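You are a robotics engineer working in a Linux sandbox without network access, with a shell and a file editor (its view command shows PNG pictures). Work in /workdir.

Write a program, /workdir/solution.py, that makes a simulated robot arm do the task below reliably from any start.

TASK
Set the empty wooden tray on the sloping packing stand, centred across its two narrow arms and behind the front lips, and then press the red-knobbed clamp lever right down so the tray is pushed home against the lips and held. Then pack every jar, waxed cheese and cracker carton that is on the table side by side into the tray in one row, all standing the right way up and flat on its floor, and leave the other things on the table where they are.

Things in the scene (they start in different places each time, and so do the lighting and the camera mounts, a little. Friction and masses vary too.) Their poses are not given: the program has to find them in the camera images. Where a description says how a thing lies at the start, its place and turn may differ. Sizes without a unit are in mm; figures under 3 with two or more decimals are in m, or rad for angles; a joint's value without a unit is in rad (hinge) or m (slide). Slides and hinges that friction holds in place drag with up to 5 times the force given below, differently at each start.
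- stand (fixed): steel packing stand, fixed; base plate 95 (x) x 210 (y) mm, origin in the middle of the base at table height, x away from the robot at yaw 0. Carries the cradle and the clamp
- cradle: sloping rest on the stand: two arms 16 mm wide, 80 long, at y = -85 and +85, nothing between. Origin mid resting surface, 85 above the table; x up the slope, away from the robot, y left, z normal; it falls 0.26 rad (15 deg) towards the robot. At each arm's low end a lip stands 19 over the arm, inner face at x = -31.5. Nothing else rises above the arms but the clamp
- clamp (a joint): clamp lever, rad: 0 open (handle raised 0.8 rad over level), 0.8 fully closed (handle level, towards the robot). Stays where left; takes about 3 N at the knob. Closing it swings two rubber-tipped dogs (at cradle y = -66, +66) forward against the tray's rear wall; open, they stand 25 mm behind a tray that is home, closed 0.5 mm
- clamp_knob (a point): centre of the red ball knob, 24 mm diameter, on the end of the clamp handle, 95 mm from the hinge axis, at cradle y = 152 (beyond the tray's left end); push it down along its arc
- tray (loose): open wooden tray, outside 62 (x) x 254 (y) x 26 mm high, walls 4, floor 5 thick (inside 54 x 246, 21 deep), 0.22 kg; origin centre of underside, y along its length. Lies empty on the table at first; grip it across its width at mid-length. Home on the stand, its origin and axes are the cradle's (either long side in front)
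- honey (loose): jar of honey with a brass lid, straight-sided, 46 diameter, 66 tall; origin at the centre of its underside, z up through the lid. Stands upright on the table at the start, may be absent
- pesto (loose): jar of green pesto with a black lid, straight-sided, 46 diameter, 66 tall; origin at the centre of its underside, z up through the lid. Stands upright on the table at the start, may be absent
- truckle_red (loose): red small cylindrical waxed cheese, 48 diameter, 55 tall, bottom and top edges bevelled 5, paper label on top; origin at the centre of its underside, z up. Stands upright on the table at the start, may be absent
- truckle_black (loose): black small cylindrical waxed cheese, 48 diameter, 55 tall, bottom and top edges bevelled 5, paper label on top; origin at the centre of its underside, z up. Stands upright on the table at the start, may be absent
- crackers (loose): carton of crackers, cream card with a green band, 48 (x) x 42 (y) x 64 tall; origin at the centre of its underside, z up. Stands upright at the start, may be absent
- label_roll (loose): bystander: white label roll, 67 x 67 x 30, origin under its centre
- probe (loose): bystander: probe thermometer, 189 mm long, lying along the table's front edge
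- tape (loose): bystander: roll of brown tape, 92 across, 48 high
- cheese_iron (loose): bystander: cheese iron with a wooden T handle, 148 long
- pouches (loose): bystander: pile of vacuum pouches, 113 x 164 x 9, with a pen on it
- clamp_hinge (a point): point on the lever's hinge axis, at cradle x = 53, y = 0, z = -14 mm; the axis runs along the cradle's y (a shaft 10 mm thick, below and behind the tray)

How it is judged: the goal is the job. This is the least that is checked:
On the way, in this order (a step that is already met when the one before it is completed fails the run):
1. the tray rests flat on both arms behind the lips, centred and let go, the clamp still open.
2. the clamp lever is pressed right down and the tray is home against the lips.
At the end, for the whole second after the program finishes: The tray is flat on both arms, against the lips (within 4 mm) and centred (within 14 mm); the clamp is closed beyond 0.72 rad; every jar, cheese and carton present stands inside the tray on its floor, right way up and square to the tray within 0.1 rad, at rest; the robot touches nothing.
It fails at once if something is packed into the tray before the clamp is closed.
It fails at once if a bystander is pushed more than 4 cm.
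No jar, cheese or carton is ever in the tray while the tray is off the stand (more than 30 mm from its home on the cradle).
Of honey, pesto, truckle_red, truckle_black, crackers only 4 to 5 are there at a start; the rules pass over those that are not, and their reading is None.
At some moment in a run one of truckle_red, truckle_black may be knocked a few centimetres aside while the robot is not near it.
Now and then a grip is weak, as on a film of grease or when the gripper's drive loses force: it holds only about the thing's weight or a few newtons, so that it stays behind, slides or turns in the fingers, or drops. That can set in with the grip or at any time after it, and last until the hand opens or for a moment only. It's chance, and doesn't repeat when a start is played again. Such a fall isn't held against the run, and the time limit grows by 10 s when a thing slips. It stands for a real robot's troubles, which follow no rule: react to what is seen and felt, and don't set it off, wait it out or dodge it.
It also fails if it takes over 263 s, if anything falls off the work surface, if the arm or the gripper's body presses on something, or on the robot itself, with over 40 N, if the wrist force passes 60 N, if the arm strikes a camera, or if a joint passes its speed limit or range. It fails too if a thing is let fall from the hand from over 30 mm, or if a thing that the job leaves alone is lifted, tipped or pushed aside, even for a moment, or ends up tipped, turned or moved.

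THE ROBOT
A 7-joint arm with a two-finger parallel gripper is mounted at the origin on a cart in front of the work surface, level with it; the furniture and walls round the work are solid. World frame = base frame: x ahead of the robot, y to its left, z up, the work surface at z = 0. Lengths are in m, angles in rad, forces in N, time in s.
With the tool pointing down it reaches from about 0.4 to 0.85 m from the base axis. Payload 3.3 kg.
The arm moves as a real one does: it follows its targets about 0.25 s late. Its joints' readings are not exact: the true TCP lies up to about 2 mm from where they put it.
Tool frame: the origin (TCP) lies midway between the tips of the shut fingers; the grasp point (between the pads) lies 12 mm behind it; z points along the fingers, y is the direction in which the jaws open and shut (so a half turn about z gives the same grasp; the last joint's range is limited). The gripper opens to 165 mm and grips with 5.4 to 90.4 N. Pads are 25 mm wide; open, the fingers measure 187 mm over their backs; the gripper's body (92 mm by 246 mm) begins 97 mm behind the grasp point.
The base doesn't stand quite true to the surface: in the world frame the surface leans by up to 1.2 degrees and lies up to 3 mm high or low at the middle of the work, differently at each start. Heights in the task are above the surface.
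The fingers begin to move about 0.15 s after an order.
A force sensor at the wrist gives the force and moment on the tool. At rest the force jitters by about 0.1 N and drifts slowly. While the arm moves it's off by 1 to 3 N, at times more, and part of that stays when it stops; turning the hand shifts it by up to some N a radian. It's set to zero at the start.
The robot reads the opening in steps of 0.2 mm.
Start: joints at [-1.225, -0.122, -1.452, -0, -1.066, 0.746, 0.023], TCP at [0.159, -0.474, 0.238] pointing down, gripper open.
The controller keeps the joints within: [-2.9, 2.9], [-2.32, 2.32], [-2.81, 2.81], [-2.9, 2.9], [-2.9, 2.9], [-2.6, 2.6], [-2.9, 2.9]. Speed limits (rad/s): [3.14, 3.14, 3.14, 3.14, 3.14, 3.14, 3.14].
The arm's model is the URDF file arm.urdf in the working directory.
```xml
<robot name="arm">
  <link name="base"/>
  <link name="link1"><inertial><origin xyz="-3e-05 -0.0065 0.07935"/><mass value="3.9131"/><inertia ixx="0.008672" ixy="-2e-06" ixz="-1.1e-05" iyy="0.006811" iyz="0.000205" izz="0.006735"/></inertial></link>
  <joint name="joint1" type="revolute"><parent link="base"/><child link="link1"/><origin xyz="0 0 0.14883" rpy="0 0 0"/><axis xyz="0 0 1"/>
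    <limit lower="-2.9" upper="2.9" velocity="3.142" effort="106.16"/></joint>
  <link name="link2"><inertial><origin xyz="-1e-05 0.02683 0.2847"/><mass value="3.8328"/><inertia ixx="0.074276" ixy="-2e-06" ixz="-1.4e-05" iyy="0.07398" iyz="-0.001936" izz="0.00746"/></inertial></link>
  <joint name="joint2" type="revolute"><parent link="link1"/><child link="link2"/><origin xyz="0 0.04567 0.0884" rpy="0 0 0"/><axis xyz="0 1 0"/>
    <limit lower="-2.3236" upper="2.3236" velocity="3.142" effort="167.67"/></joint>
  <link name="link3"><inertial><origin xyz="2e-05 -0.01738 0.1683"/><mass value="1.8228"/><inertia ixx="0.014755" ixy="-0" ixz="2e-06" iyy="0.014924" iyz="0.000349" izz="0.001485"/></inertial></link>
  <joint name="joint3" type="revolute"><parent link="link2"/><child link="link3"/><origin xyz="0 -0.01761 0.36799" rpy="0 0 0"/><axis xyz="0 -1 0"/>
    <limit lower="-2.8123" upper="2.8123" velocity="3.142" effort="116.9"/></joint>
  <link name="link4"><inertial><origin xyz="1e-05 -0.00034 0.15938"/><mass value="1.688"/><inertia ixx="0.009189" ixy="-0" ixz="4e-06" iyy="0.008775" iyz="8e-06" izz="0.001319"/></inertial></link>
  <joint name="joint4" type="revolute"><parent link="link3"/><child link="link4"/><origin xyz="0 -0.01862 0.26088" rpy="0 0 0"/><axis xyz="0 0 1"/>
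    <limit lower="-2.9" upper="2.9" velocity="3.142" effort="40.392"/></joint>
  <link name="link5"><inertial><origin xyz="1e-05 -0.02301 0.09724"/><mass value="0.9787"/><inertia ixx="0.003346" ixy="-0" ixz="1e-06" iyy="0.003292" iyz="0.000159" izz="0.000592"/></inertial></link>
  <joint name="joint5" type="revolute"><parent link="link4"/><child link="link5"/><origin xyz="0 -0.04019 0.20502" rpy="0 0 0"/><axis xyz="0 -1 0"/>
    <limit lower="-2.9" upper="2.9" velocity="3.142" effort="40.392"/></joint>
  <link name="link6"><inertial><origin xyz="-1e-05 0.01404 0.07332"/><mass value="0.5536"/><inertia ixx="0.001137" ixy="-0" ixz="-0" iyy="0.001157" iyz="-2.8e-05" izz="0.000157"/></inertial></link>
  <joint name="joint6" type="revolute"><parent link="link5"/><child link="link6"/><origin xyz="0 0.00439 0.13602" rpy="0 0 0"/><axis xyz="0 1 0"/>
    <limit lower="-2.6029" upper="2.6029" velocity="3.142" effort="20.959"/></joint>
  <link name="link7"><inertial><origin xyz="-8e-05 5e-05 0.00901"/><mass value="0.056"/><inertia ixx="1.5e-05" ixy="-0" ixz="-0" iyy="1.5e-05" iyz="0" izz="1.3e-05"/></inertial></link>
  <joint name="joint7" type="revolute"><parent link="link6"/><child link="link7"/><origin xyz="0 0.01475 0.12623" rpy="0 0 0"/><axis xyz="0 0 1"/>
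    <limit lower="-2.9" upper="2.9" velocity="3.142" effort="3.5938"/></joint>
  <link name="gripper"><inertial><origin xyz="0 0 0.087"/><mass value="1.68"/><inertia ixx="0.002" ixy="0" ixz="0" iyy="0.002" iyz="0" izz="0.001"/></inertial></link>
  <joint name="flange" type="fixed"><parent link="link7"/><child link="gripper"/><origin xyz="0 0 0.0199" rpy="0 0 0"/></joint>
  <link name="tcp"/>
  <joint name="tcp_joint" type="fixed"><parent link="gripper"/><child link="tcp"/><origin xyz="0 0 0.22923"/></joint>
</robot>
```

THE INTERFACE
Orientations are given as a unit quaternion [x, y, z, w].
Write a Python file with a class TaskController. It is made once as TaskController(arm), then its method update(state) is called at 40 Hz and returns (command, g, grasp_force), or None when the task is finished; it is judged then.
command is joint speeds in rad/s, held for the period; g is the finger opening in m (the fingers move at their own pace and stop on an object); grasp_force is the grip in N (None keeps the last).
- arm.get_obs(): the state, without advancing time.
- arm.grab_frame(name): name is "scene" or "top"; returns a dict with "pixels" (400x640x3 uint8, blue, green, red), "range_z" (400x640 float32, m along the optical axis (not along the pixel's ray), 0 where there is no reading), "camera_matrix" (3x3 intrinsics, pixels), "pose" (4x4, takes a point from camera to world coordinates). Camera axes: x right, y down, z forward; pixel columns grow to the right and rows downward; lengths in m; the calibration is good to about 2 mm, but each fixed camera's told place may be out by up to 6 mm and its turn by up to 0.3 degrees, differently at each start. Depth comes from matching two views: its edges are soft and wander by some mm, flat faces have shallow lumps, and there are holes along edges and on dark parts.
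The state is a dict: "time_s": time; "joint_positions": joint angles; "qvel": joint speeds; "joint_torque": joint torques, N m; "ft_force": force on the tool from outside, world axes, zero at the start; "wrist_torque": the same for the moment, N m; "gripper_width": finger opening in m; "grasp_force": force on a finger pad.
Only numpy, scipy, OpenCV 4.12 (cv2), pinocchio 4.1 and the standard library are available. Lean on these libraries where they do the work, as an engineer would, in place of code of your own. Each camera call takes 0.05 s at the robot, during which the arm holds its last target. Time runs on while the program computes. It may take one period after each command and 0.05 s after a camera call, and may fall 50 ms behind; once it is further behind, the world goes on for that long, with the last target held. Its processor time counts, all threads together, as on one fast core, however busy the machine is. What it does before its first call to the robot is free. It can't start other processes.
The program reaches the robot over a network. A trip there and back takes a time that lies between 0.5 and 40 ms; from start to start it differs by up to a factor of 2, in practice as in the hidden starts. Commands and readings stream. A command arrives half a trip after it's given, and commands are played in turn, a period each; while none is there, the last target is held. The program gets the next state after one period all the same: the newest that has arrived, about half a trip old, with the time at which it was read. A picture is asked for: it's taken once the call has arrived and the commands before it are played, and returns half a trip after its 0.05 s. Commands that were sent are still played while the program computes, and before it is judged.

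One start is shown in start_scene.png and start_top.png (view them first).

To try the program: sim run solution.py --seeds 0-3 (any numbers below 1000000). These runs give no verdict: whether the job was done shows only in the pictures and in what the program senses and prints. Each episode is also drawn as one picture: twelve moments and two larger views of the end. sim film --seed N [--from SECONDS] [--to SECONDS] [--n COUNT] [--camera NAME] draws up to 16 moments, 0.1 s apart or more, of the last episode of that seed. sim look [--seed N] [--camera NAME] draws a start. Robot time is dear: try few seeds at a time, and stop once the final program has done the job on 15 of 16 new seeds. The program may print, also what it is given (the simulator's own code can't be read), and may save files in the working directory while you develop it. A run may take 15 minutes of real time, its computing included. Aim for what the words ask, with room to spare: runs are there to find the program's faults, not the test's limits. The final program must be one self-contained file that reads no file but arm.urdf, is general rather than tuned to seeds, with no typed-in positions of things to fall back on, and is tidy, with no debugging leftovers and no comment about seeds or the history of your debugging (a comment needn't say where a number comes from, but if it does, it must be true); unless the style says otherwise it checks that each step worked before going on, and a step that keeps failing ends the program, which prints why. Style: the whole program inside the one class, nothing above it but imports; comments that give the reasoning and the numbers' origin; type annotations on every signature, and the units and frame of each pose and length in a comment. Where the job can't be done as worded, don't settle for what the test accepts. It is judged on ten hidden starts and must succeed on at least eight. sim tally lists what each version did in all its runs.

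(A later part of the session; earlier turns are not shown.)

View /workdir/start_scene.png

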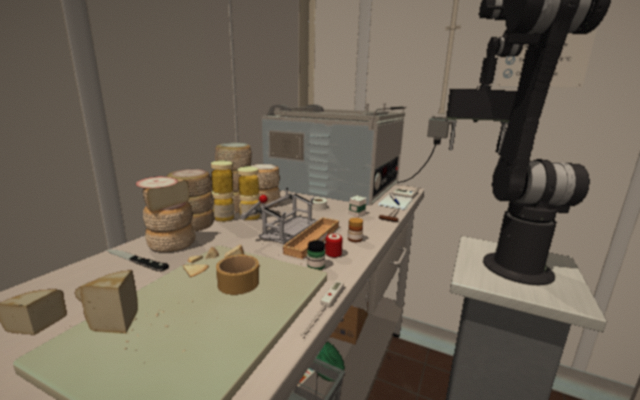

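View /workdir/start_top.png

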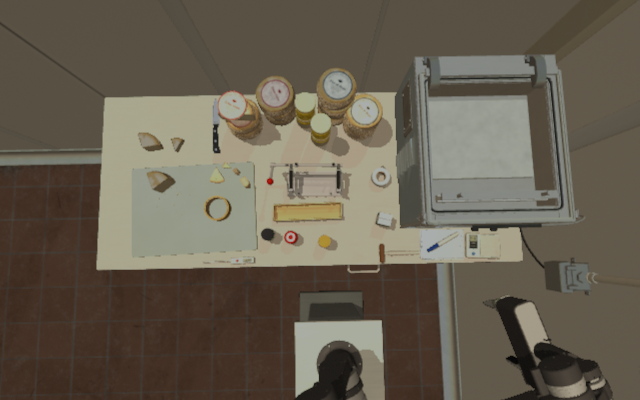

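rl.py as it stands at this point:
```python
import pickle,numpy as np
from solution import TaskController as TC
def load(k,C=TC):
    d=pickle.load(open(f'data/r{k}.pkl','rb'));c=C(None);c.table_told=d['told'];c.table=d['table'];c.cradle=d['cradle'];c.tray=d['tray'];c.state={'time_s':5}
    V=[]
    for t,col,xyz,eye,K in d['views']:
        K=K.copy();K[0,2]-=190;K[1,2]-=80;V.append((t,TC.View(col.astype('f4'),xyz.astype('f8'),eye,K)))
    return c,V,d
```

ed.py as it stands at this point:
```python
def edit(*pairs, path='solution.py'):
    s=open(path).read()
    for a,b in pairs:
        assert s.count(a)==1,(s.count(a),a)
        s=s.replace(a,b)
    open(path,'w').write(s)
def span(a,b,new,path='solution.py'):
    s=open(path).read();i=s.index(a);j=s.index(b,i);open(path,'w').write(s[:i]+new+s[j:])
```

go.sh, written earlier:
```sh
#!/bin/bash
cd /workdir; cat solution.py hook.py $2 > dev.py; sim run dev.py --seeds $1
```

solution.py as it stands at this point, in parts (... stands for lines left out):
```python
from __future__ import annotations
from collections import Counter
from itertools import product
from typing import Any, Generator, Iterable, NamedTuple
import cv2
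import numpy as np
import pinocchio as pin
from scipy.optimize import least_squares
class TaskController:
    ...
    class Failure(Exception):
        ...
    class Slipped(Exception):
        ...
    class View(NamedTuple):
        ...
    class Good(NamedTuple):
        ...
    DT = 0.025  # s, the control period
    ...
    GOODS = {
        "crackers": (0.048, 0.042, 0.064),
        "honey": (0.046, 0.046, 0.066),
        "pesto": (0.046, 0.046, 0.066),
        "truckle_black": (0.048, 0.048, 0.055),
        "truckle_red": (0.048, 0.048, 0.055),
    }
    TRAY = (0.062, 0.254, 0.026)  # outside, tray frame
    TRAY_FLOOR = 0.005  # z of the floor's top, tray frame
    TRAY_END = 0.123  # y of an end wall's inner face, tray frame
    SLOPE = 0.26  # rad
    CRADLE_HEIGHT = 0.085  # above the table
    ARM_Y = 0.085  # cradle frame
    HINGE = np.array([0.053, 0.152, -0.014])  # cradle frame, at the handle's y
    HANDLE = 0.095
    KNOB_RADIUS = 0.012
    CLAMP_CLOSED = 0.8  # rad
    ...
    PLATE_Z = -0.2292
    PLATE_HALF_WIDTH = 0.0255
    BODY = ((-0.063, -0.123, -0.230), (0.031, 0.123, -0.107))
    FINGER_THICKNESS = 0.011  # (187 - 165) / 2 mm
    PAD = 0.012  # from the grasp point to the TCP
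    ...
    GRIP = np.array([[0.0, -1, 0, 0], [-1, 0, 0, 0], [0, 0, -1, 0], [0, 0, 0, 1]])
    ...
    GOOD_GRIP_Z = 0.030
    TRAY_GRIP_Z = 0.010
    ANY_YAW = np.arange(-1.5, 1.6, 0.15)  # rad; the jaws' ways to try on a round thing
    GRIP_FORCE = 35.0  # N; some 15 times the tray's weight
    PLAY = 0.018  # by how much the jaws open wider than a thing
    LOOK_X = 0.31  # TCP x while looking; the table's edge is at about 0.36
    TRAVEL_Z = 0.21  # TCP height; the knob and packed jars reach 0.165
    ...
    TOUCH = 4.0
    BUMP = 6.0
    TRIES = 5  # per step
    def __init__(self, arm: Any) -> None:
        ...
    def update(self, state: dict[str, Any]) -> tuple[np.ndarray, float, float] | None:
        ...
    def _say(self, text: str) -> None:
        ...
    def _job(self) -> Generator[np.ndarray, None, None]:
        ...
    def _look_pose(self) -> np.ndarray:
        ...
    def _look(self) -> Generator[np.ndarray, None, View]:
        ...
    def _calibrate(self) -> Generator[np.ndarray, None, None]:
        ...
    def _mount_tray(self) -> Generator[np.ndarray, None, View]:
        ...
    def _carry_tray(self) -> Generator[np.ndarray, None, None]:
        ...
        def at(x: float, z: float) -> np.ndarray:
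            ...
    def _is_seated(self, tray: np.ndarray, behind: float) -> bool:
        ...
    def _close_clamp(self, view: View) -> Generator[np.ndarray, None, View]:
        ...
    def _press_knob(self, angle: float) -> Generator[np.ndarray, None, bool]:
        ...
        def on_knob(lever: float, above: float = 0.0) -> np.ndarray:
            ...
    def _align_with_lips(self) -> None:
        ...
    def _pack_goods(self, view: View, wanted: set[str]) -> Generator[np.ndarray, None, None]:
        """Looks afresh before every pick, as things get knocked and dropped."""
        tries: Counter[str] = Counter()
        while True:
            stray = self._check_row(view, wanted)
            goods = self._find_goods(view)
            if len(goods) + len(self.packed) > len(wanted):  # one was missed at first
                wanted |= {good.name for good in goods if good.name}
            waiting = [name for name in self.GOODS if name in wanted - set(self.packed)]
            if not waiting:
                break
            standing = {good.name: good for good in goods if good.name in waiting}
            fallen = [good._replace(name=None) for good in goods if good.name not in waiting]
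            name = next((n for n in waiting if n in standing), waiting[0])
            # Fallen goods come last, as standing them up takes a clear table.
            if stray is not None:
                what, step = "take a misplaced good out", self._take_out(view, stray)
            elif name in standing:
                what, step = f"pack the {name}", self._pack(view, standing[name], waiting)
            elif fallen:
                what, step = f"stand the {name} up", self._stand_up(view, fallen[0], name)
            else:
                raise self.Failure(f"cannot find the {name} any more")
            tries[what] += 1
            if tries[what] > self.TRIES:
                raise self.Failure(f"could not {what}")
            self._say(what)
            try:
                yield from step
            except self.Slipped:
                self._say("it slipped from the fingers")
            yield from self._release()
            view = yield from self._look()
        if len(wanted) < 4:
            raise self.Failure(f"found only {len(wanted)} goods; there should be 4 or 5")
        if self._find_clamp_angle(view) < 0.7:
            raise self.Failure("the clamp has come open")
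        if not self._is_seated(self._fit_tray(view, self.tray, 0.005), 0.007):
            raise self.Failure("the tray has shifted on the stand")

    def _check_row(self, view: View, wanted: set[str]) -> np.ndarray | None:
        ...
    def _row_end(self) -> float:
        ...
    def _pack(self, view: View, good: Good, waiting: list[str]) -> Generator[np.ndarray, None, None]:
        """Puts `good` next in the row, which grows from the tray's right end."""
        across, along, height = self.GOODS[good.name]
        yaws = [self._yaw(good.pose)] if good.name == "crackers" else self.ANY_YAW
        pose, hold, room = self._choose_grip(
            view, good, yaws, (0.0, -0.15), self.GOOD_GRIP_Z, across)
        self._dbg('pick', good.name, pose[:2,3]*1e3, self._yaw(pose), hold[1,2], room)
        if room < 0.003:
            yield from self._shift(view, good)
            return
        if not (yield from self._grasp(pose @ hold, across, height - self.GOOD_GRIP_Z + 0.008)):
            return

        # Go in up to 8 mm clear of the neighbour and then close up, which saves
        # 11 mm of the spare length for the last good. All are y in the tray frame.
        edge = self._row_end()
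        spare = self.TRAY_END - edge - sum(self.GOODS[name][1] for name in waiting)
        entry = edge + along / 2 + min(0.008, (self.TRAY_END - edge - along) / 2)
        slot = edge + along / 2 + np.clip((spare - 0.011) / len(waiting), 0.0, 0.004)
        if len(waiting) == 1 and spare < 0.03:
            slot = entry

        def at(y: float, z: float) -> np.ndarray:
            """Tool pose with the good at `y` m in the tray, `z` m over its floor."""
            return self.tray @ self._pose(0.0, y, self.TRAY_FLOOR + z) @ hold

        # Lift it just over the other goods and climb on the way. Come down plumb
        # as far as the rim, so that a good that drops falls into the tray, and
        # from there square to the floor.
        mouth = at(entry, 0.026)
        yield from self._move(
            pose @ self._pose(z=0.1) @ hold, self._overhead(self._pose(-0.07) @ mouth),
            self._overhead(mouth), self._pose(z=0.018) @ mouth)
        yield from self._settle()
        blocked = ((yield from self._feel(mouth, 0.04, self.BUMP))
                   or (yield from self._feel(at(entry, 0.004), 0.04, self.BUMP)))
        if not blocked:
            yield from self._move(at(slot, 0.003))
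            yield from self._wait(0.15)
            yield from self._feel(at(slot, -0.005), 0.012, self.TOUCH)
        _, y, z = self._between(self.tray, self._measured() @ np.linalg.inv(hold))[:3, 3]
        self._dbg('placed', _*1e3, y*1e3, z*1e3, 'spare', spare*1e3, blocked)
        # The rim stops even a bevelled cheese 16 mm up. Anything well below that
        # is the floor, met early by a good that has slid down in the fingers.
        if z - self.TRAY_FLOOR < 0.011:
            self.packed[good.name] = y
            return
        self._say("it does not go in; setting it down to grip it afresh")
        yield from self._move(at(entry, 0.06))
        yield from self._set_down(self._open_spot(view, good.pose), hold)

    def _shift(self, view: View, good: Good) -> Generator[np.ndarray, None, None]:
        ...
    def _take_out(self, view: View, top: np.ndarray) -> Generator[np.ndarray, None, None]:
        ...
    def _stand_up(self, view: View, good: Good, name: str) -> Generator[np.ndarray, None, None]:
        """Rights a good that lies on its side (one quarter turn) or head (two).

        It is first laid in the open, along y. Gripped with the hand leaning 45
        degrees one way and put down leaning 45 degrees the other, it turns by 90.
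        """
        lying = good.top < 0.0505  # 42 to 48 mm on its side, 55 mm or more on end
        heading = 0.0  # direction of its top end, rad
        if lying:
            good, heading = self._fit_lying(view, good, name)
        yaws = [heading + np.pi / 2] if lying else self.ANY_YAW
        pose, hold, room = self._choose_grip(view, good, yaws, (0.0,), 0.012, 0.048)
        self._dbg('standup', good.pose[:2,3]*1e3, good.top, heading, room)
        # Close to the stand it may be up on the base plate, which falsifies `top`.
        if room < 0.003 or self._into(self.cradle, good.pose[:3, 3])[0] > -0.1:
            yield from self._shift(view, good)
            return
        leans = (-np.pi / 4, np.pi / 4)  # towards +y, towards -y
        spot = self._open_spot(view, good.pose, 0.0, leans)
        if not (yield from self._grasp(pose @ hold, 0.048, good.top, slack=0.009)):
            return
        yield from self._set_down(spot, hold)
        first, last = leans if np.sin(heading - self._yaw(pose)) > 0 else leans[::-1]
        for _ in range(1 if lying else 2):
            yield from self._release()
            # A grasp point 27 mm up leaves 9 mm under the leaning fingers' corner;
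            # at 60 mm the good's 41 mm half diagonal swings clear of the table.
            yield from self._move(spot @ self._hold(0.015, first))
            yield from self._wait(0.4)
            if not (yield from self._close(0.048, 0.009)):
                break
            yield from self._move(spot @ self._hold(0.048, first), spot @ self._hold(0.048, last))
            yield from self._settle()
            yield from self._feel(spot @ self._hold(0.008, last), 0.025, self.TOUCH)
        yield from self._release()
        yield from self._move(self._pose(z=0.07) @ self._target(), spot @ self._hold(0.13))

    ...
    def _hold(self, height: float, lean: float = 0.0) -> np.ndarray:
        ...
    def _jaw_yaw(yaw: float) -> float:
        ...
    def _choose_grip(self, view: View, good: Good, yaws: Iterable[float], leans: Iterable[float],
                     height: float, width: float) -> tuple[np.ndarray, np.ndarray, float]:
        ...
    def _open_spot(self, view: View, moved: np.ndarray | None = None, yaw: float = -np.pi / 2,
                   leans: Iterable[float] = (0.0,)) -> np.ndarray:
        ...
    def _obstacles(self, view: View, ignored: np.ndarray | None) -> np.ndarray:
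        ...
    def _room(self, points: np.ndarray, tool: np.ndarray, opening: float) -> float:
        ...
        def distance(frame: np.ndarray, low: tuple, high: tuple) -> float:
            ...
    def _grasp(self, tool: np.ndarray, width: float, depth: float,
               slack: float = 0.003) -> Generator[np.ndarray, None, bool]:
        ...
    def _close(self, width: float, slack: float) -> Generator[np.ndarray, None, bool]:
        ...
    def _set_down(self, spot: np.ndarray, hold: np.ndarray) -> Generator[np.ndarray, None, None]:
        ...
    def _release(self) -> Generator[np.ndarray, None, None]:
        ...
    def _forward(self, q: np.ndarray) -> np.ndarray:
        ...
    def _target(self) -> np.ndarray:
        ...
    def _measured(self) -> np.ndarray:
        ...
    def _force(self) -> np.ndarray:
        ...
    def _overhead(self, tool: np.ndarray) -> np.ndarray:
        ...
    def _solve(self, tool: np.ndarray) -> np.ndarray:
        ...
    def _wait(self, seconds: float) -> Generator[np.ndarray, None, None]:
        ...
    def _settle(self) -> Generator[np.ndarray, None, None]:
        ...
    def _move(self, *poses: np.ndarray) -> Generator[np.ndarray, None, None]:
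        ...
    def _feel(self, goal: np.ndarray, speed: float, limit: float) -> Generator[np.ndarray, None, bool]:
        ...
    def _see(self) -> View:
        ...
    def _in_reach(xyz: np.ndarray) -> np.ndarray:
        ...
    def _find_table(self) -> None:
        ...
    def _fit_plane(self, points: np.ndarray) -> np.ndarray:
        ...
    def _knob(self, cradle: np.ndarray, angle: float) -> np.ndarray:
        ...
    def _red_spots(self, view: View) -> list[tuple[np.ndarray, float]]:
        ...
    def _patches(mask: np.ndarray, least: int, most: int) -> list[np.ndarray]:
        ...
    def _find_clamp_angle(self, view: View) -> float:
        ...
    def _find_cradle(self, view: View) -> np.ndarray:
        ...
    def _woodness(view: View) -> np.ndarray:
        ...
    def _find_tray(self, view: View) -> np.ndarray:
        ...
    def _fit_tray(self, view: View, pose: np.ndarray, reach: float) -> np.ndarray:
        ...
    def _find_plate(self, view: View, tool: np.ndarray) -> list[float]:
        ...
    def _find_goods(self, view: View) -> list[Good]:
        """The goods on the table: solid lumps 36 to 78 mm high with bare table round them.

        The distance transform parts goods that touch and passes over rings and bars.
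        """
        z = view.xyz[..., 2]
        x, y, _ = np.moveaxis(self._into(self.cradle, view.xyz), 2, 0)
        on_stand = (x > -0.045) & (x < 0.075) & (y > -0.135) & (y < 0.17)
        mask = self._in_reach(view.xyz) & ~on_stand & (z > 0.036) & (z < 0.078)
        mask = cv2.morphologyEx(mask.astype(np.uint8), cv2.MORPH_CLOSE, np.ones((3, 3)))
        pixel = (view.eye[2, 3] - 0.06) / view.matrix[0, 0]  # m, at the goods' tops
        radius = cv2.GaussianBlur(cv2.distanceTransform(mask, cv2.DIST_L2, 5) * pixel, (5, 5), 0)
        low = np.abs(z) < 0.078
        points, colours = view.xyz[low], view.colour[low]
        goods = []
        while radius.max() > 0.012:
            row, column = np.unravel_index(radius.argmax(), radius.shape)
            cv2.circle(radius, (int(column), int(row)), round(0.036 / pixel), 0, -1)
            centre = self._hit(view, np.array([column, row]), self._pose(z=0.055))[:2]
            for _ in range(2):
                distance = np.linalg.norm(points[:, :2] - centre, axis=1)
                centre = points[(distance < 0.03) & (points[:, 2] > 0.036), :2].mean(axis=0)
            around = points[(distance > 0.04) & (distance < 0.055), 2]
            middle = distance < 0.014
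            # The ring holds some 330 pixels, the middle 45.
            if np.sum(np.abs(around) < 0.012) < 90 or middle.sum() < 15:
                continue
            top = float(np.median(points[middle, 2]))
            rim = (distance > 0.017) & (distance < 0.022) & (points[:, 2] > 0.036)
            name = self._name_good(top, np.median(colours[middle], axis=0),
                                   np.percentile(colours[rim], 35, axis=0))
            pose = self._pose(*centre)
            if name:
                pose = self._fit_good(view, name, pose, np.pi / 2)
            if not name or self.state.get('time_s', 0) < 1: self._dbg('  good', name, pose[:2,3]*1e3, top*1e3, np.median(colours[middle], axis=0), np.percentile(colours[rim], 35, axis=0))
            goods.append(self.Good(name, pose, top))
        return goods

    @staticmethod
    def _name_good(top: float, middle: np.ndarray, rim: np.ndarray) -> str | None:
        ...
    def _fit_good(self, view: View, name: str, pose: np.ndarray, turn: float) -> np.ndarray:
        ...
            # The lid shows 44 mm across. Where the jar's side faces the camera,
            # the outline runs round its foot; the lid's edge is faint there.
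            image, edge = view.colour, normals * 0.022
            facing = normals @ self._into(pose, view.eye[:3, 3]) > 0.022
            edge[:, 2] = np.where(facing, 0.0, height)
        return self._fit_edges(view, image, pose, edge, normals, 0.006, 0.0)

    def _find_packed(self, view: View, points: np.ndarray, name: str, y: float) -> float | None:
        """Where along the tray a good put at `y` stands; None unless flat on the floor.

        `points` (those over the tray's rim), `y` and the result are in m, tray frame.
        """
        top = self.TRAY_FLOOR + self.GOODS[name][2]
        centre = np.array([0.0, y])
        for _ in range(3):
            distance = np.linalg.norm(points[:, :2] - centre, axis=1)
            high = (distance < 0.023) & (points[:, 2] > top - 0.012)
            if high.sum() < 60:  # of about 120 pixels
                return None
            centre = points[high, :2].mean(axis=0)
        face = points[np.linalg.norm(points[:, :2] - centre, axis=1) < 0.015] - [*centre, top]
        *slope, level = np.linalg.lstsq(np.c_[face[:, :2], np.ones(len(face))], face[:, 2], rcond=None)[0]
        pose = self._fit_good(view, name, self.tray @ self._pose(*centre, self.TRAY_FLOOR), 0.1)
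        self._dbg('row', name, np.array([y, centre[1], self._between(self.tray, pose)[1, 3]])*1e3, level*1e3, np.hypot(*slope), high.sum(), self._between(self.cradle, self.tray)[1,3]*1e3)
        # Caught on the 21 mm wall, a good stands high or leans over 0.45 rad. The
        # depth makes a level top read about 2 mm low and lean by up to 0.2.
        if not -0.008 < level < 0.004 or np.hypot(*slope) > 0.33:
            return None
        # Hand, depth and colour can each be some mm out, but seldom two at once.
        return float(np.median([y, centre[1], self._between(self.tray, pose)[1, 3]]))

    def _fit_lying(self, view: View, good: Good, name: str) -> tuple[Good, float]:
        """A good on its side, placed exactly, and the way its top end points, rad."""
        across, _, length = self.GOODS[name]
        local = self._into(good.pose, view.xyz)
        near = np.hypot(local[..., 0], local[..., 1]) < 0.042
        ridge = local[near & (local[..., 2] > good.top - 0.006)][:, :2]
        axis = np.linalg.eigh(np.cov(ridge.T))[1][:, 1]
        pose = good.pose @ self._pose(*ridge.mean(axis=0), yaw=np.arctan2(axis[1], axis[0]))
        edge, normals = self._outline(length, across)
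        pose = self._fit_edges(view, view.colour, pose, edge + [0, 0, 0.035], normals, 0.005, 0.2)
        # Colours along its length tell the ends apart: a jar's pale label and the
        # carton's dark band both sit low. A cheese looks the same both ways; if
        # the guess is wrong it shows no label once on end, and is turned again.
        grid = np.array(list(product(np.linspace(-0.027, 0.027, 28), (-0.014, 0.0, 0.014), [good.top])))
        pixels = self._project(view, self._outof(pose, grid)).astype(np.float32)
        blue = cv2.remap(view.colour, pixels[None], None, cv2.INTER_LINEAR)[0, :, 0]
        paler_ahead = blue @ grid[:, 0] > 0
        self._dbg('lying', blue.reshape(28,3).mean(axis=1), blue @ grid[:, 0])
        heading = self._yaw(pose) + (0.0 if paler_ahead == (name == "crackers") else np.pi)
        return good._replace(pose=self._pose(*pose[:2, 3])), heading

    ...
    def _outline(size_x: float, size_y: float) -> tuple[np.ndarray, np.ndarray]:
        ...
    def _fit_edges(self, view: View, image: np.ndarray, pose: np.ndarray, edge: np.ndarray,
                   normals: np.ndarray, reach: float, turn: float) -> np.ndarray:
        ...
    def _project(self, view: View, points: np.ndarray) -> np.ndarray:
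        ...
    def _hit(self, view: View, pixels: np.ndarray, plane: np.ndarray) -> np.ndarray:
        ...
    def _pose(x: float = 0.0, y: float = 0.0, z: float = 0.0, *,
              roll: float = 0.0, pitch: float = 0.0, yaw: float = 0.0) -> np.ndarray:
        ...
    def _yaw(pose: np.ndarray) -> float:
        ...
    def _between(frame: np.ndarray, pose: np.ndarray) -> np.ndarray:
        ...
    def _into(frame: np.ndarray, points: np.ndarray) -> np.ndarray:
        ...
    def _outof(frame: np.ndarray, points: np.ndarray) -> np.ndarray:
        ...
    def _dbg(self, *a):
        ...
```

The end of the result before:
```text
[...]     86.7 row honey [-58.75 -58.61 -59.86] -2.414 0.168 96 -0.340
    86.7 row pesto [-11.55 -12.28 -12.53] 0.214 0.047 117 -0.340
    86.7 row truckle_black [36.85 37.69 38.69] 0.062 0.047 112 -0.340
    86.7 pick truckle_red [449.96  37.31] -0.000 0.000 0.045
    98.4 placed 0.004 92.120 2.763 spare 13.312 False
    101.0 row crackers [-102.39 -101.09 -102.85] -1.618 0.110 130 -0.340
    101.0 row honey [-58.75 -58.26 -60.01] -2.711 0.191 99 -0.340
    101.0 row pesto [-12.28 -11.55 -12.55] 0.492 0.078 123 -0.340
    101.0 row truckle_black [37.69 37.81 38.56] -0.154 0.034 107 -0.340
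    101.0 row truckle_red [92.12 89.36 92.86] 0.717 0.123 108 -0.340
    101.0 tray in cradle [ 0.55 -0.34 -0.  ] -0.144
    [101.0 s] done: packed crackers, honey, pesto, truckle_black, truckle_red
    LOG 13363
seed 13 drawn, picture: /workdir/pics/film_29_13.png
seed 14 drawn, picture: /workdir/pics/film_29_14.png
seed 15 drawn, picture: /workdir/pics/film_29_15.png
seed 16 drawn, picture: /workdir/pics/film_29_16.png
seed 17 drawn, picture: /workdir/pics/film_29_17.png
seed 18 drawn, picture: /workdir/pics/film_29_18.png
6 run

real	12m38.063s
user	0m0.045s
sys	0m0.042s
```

```bash
cd /workdir; cat > off6.py <<'E'
from rl import *
import cv2
np.set_printoptions(precision=2,suppress=True,linewidth=250)
class Arm:
    def __init__(s,d): s.d=d;s.i=0
    def grab_frame(s,n): s.i+=1; return s.d[n][s.i%4]
ims=[]
for k in (92501,16466,60963,89834,26669,13363):
    c,V,d=load(k);f=d['scene'];v=TC.View(None,None,np.linalg.solve(d['told'],f['pose']),f['camera_matrix'])
    u,w=c._project(v,c.cradle[:3,3]).astype(int)
    ims.append(cv2.resize(f['pixels'][w-40:w+30,u-45:u+55],None,fx=6,fy=6,interpolation=cv2.INTER_CUBIC))
B=[]
for i in (1,2,3,5,6):
    d=pickle.load(open(f'data/s{i}.pkl','rb'));c=TC(Arm(d));c.state={'time_s':5};c._find_table();v=c._see();c.cradle=c._find_cradle(v)
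    g=[g for g in c._find_goods(v) if g.name=='crackers'][0];f=d['scene'][0]
    sv=TC.View(None,None,np.linalg.solve(c.table_told,f['pose']),f['camera_matrix']);u,w=c._project(sv,g.pose[:3,3]+[0,0,.032]).astype(int)
    B.append(cv2.resize(f['pixels'][w-22:w+23,u-22:u+23],None,fx=8,fy=8,interpolation=cv2.INTER_CUBIC))
cv2.imwrite('pics/t.png',np.vstack([np.hstack(ims[:3]),np.hstack(ims[3:]),np.hstack(B)]))
E
python3 off6.py
```

View /workdir/pics/t.png

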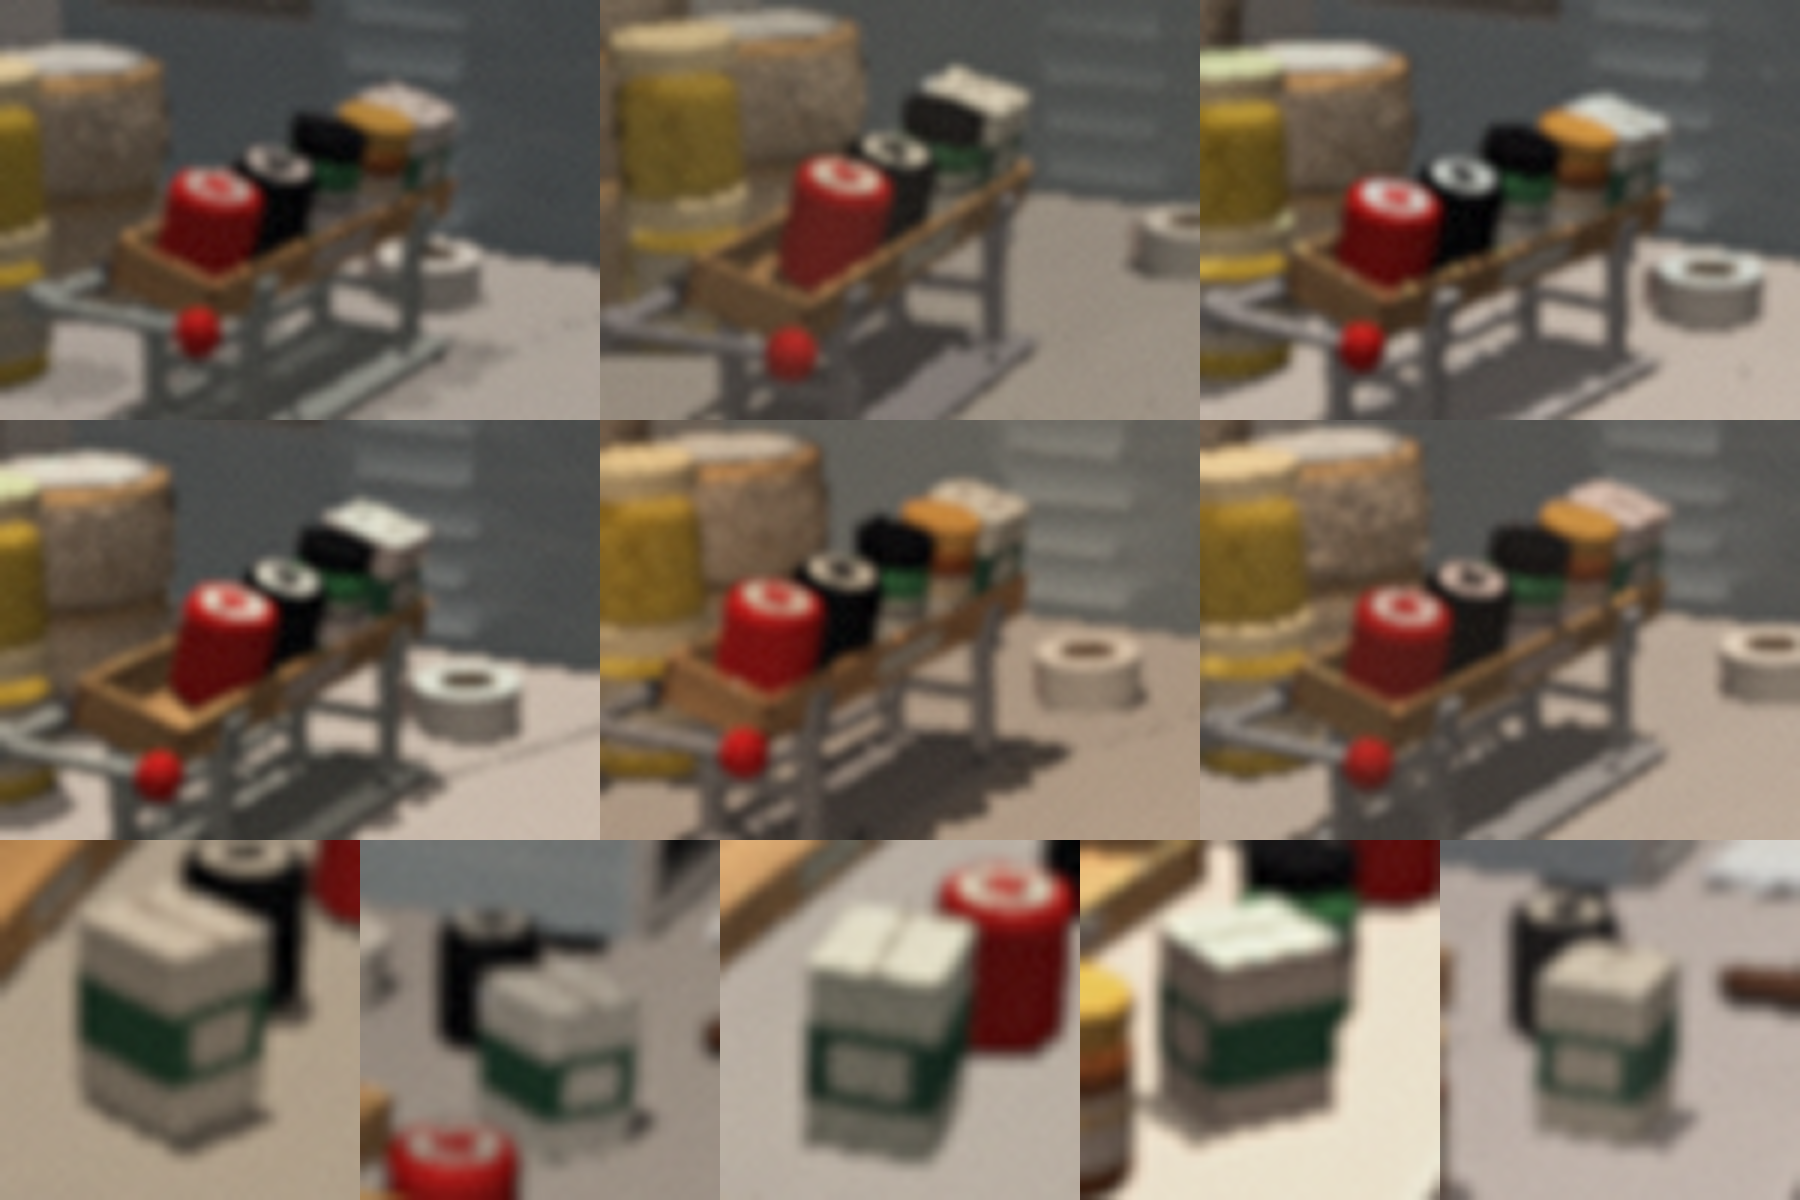

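```bash
cd /workdir; python3 - <<'E'
from ed import *
edit(("-0.008 < level","-0.009 < level"),("lean by up to 0.2.","lean by up to 0.25."),
('''        # Colours along its length tell the ends apart: a jar's pale label and the
        # carton's dark band both sit low. A cheese looks the same both ways; if
        # the guess is wrong it shows no label once on end, and is turned again.
''','''        # A jar's pale label sits near its foot. Cheese and carton look the same
        # both ways; a wrong guess shows once they are on end, and they are turned again.
'''),
('(0.0 if paler_ahead == (name == "crackers") else np.pi)','(np.pi if paler_ahead else 0.0)'),
("        spot = self._open_spot(view, good.pose, 0.0, leans)\n","        # A little askew, lest the carton's thin seam hide between two pixel rows.\n        spot = self._open_spot(view, good.pose, -0.2, leans)\n"),
('''    def _find_packed(''','''    def _shows_seam(self, view: View, carton: Good) -> bool:
        """Whether the carton's upper face has the dark line between its top flaps."""
        grid = np.array(list(product((-0.009, -0.002, 0.0, 0.002, 0.009), np.linspace(-0.017, 0.017, 18))))
        points = self._outof(carton.pose, np.c_[grid[:, ::-1], np.full(len(grid), carton.top)])
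        lines = self._colours(view, points).reshape(5, -1).mean(axis=1)
        self._dbg('seam', 1 - lines[1:4].min() / lines[[0, 4]].mean())
        return bool(lines[1:4].min() < 0.985 * lines[[0, 4]].mean())

    def _colours(self, view: View, points: np.ndarray) -> np.ndarray:
        """BGR where each of `points` shows."""
        pixels = self._project(view, points).astype(np.float32)
        return cv2.remap(view.colour, pixels[None], None, cv2.INTER_LINEAR)[0]

    def _find_packed('''),
('''        pixels = self._project(view, self._outof(pose, grid)).astype(np.float32)
        blue = cv2.remap(view.colour, pixels[None], None, cv2.INTER_LINEAR)[0, :, 0]
''','''        blue = self._colours(view, self._outof(pose, grid))[:, 0]
'''))
E
cat > off7.py <<'E'
from rl import *
import glob
for f in glob.glob('data/r*.pkl'):
    c,V,d=load(f[6:11]);v=V[1][1]
    for g in c._find_goods(v):
        if g.name=='crackers': print(round(c._yaw(g.pose),2),end=' ');c._shows_seam(v,g)
E
python3 off7.py
cat > inj3.py <<'E'


_Logged = TaskController
class TaskController(_Logged):
    """Test only: turns the carton over twice and looks at it."""
    def _pack_goods(s, view, wanted):
        for i in range(3):
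            g=[g for g in s._find_goods(view) if g.name=='crackers'][0]; print(g.pose[:2,3],s._yaw(g.pose),g.top,s._shows_seam(view,g))
            if i==0:
                yield from s._without(view, wanted)
                view=s._see()
            if i<2:
                yield from s._stand_up(view,g,'crackers'); view=yield from s._look()
    def _without(s, view, wanted):
        f=s._find_goods; s._find_goods=lambda v:[g for g in f(v) if g.name!='crackers']
        yield from super()._pack_goods(view, wanted-{'crackers'})
        s._find_goods=f
E
time ./go.sh 18 inj3.py | grep -v " good [a-z]\| plate \| clamp 0\|pack the\| row "
```

```text
-0.67 5.0 seam 0.074
1.19 5.0 seam 0.062
0.7 5.0 seam -0.013
-0.62 5.0 seam 0.068
-0.74 5.0 seam 0.068
0.91 5.0 seam 0.061
1.04 5.0 seam 0.066
1.42 5.0 seam 0.088
1.51 5.0 seam 0.050
-0.65 5.0 seam 0.066
-0.44 5.0 seam 0.055
-0.33 5.0 seam 0.051
-1.19 5.0 seam 0.086
-1.42 5.0 seam 0.074
0.24 5.0 seam 0.056
-0.43 5.0 seam 0.092
-0.83 5.0 seam 0.052
seed 18: stopped at 111.90 s: the program stopped with an error, or used up its computing time (111.9 s, 2.94 s of it while the program computed)
  peaks (forces smoothed over 0.04 s; joint_speed as a share of its limit): {'wrist_N': 23.36, 'joint_speed': 0.66}
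  printed:
    Traceback (most recent call last):
      File "/workdir/dev.py", line 1097, in update
        try: r=super().update(st)
               ~~~~~~~~~~~~~~^^^^
      File "/workdir/dev.py", line 115, in update
        target = next(self.steps)
      File "/workdir/dev.py", line 146, in _job
        yield from self._pack_goods(view, wanted)
      File "/workdir/dev.py", line 1113, in _pack_goods
        g=[g for g in s._find_goods(view) if g.name=='crackers'][0]; print(g.pose[:2,3],s._yaw(g.pose),g.top,s._shows_seam(view,g))
          ~~~~~~~~~~~~~~~~~~~~~~~~~~~~~~~~~~~~~~~~~~~~~~~~~~~~~~^^^
    IndexError: list index out of range
    6.5 calib [ 2.33  5.24 -7.35] [-1.5   7.62 -4.83  7.08]
    14.2 tray down -0.662
    16.3 lips True -0.768
    19.7 tray in cradle [ 0.65  0.21 -0.  ] -0.206
    25.9 pressed 0.877 [-6.51 -1.35 20.38] -1.385
    27.9 tray in cradle [ 0.6  -0.36  0.  ] -0.213
    27.9 miss -1.178
    27.9 seam 0.088
    [0.49 0.16] 1.4068675044912085 0.062188641850235205 True
    27.9 pick honey [477.09 249.21] -0.000 0.000 0.036
    40.3 placed 0.011 -96.677 3.619 spare 58.000 False
    42.9 pick pesto [478.29 -25.93] -0.000 0.000 0.018
    54.7 placed -0.052 -49.219 2.357 spare 56.314 False
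    57.3 pick truckle_black [ 517.53 -108.04] -0.450 -0.149 0.019
    69.0 placed 0.167 1.549 1.899 spare 53.219 False
    71.6 pick truckle_red [450.35  37.36] -0.000 0.000 0.045
    83.5 placed 0.297 53.619 2.636 spare 49.176 False
    86.1 tray in cradle [ 0.09 -0.6   0.  ] -0.436
    86.1 standup [494.1  161.79] 0.062 0.000 0.024
    86.1 spot 0.036 [0.46 0.14]
    [108.0 s] poor grip: 42 mm wide, 3 N
    111.7   good None [453.7  138.38] 47.711 [0.99 1.01 0.99] [0.82 0.9  0.79]
    LOG 13363
seed 18 drawn, picture: /workdir/pics/film_30_18.png
1 run

real	5m40.502s
user	0m0.064s
sys	0m0.008s
```

```bash
cd /workdir; python3 - <<'E'
from ed import *
span("    def _shows_seam(","    def _colours(",'''    def _seam(self, view: View, carton: np.ndarray) -> float:
        """By what share the top of a carton at that pose is darker along its x axis.

        The seam between the top flaps runs there and reads 0.05 to 0.09.
        """
        points = np.array([(x, y, self.GOODS["crackers"][2])
                           for y in (-0.009, -0.002, 0.0, 0.002, 0.009)
                           for x in np.linspace(-0.017, 0.017, 18)])
        lines = self._colours(view, self._outof(carton, points)).reshape(5, -1).mean(axis=1)
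        return float(1 - lines[1:4].min() / lines[[0, 4]].mean())

''')
edit(('''                pose = self._fit_good(view, name, pose, np.pi / 2)
''','''                pose = self._fit_good(view, name, pose, np.pi / 2)
            # The carton's sides differ by under two pixels; its seam settles which is which.
            crosswise = pose @ self._pose(yaw=np.pi / 2)
            if name == "crackers" and self._seam(view, crosswise) > self._seam(view, pose) + 0.02:
                pose = self._fit_good(view, name, crosswise, 0.2)
'''),
('''        if not (yield from self._grasp(pose @ hold, across, height - self.GOOD_GRIP_Z + 0.008)):
            return
''','''        depth = height - self.GOOD_GRIP_Z + 0.008
        if not (yield from self._grasp(pose @ hold, across, depth, slack=0.009)):
            return
        if abs(self.state["gripper_width"] - across) > 0.003:
            self._say("it is not held squarely; setting it down to grip it afresh")
            yield from self._set_down(self._open_spot(view, good.pose, -0.3), hold)
            return
'''),
('''            standing = {good.name: good for good in goods if good.name in waiting}
''','''            if tries["stand the crackers up"]:  # It may have ended up on its head.
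                goods = [good._replace(name=None)
                         if good.name == "crackers" and self._seam(view, good.pose) < 0.025
                         else good for good in goods]
            standing = {good.name: good for good in goods if good.name in waiting}
'''))
E
sed -i 's/c._shows_seam(v,g)/print(f,round(c._seam(v,g.pose),3),round(c._seam(v,g.pose@c._pose(yaw=1.57)),3))/' off7.py; python3 off7.py
cat > inj3.py <<'E'


_Logged = TaskController
class TaskController(_Logged):
    """Test only: lays the carton on its side, and has it stood on its head first."""
    def _seam(s, view, pose):
        r=super()._seam(view,pose)
        if s.state['time_s']>80: s._dbg('seam',r)
        return r
    def _close(s,*a):
        if getattr(s,'_n',None) is not None:
            s._n+=1
            if s._n==3: return False
        return (yield from super()._close(*a))
    def _move(s,*poses):
        if getattr(s,'_n',None)==1 and not s.holding: s._side=-np.sign(poses[0][1,2])
        yield from super()._move(*poses)
    def _fit_lying(s,*a):
        g,h=super()._fit_lying(*a)
        if s._side and np.sign(np.sin(h))!=s._side: h+=np.pi
        s._side=0
        return g,h
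    def _pack_goods(s, view, wanted):
        f=s._find_goods; s._find_goods=lambda v:[g for g in f(v) if g.name!='crackers']
        yield from super()._pack_goods(view, wanted-{'crackers'})
        s._find_goods=f; view=s._see(); s._n=0
        yield from s._stand_up(view,[g for g in f(view) if g.name=='crackers'][0],'crackers'); s._n=None
        view=yield from s._look()
        yield from super()._pack_goods(view, wanted)
E
time ./go.sh 18 inj3.py | grep -v " good [a-z]\| plate \| clamp 0\| row "
```

```text
-0.67 data/r94391.pkl 0.074 0.003
1.19 data/r64796.pkl 0.062 -0.007
2.26 data/r33120.pkl 0.072 -0.015
-0.62 data/r96860.pkl 0.066 0.008
-0.74 data/r26669.pkl 0.068 0.005
0.91 data/r49672.pkl 0.061 0.007
1.04 data/r89834.pkl 0.066 0.002
1.42 data/r13363.pkl 0.087 -0.011
1.51 data/r84169.pkl 0.05 0.007
-0.65 data/r60963.pkl 0.067 0.009
-0.44 data/r46381.pkl 0.055 -0.003
-0.33 data/r61575.pkl 0.049 0.001
-1.19 data/r94093.pkl 0.086 0.006
-1.42 data/r17444.pkl 0.074 -0.003
0.24 data/r16466.pkl 0.056 0.003
-0.43 data/r92501.pkl 0.092 0.003
-0.83 data/r95178.pkl 0.053 0.002
seed 18: ran (206.08 s, 5.45 s of it while the program computed)
  peaks (forces smoothed over 0.04 s; joint_speed as a share of its limit): {'wrist_N': 22.93, 'joint_speed': 0.66}
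  printed:
    6.5 calib [ 2.33  5.15 -7.95] [-1.51  8.45 -4.75  7.45]
    14.3 tray down -0.632
    16.5 lips True -0.959
    19.9 tray in cradle [ 0.65 -0.04  0.  ] -0.094
    25.8 pressed 0.865 [-6.86 -0.85 20.03] -1.872
    27.7 tray in cradle [ 0.6  -0.36  0.  ] -0.213
    27.7 miss -1.370
    [ 27.7 s] pack the honey
    27.7 pick honey [476.83 249.35] -0.000 0.000 0.036
    40.1 placed -0.007 -96.665 3.587 spare 58.000 False
    [ 42.7 s] pack the pesto
    42.7 pick pesto [478.17 -25.53] -0.000 0.000 0.021
    54.5 placed -0.143 -49.271 2.346 spare 56.376 False
    [ 57.1 s] pack the truckle_black
    57.1 pick truckle_black [ 517.53 -108.06] -0.450 -0.149 0.018
    68.7 placed 0.164 1.124 1.890 spare 53.654 False
    [ 71.2 s] pack the truckle_red
    71.2 pick truckle_red [450.13  37.07] -0.000 0.000 0.045
    83.0 placed 0.293 52.902 2.608 spare 49.876 False
    85.6 seam -0.011
    85.6 seam 0.088
    85.6 tray in cradle [ 0.09 -0.6   0.  ] -0.324
    85.6 seam -0.011
    85.6 seam 0.087
    85.6 standup [494.18 161.91] 0.064 0.000 0.021
    85.6 spot 0.034 [0.46 0.14]
    110.2   good None [447.9  136.63] 47.113 [0.98 1.   0.97] [0.78 0.84 0.71]
    116.2 spot 0.045 [ 0.46 -0.04]
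    116.4 WEAK 12.711 0.047 [659.84 117.64 146.3 ]
    124.2   good None [448.52 139.84] 47.719 [0.98 1.   0.97] [0.76 0.83 0.68]
    [124.2 s] pack the truckle_red
    124.2 pick truckle_red [456.98 -36.34] -0.000 0.000 0.045
    136.0 placed 0.373 49.456 2.243 spare 7.489 False
    138.6   good None [449.16 136.86] 47.952 [0.98 1.01 0.99] [0.74 0.83 0.66]
    [138.6 s] stand the crackers up
    138.6 lying [1.07 1.08 1.09 1.1  1.1  1.1  1.07 1.   0.88 0.77 0.78 0.83 0.87 0.89 0.89 0.9  0.9  0.89 0.83 0.76 0.74 0.86 1.   1.06 1.09 1.08 1.08 1.09] -0.025
    138.6 standup [452.14 135.47] 0.048 1.360 0.045
    138.6 spot 0.036 [0.46 0.14]
    160.1 seam -0.004
    160.1 seam 0.001
    160.1 seam 0.001
    [160.1 s] stand the crackers up
    160.1 standup [456.76 144.65] 0.063 0.000 0.045
    160.1 spot 0.036 [0.46 0.14]
    189.7 seam 0.007
    189.7 seam 0.063
    189.7 seam 0.063
    [189.7 s] pack the crackers
    189.7 pick crackers [456.66 145.21] -1.775 0.000 0.045
    201.7 placed -0.195 97.554 3.266 spare 8.159 False
    204.3 tray in cradle [ 0.34 -0.85  0.  ] -0.451
    [204.3 s] done: packed honey, pesto, truckle_black, truckle_red, crackers
    LOG 13363
seed 18 drawn, picture: /workdir/pics/film_31_18.png
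1 run

real	12m33.633s
user	0m0.047s
sys	0m0.028s
```

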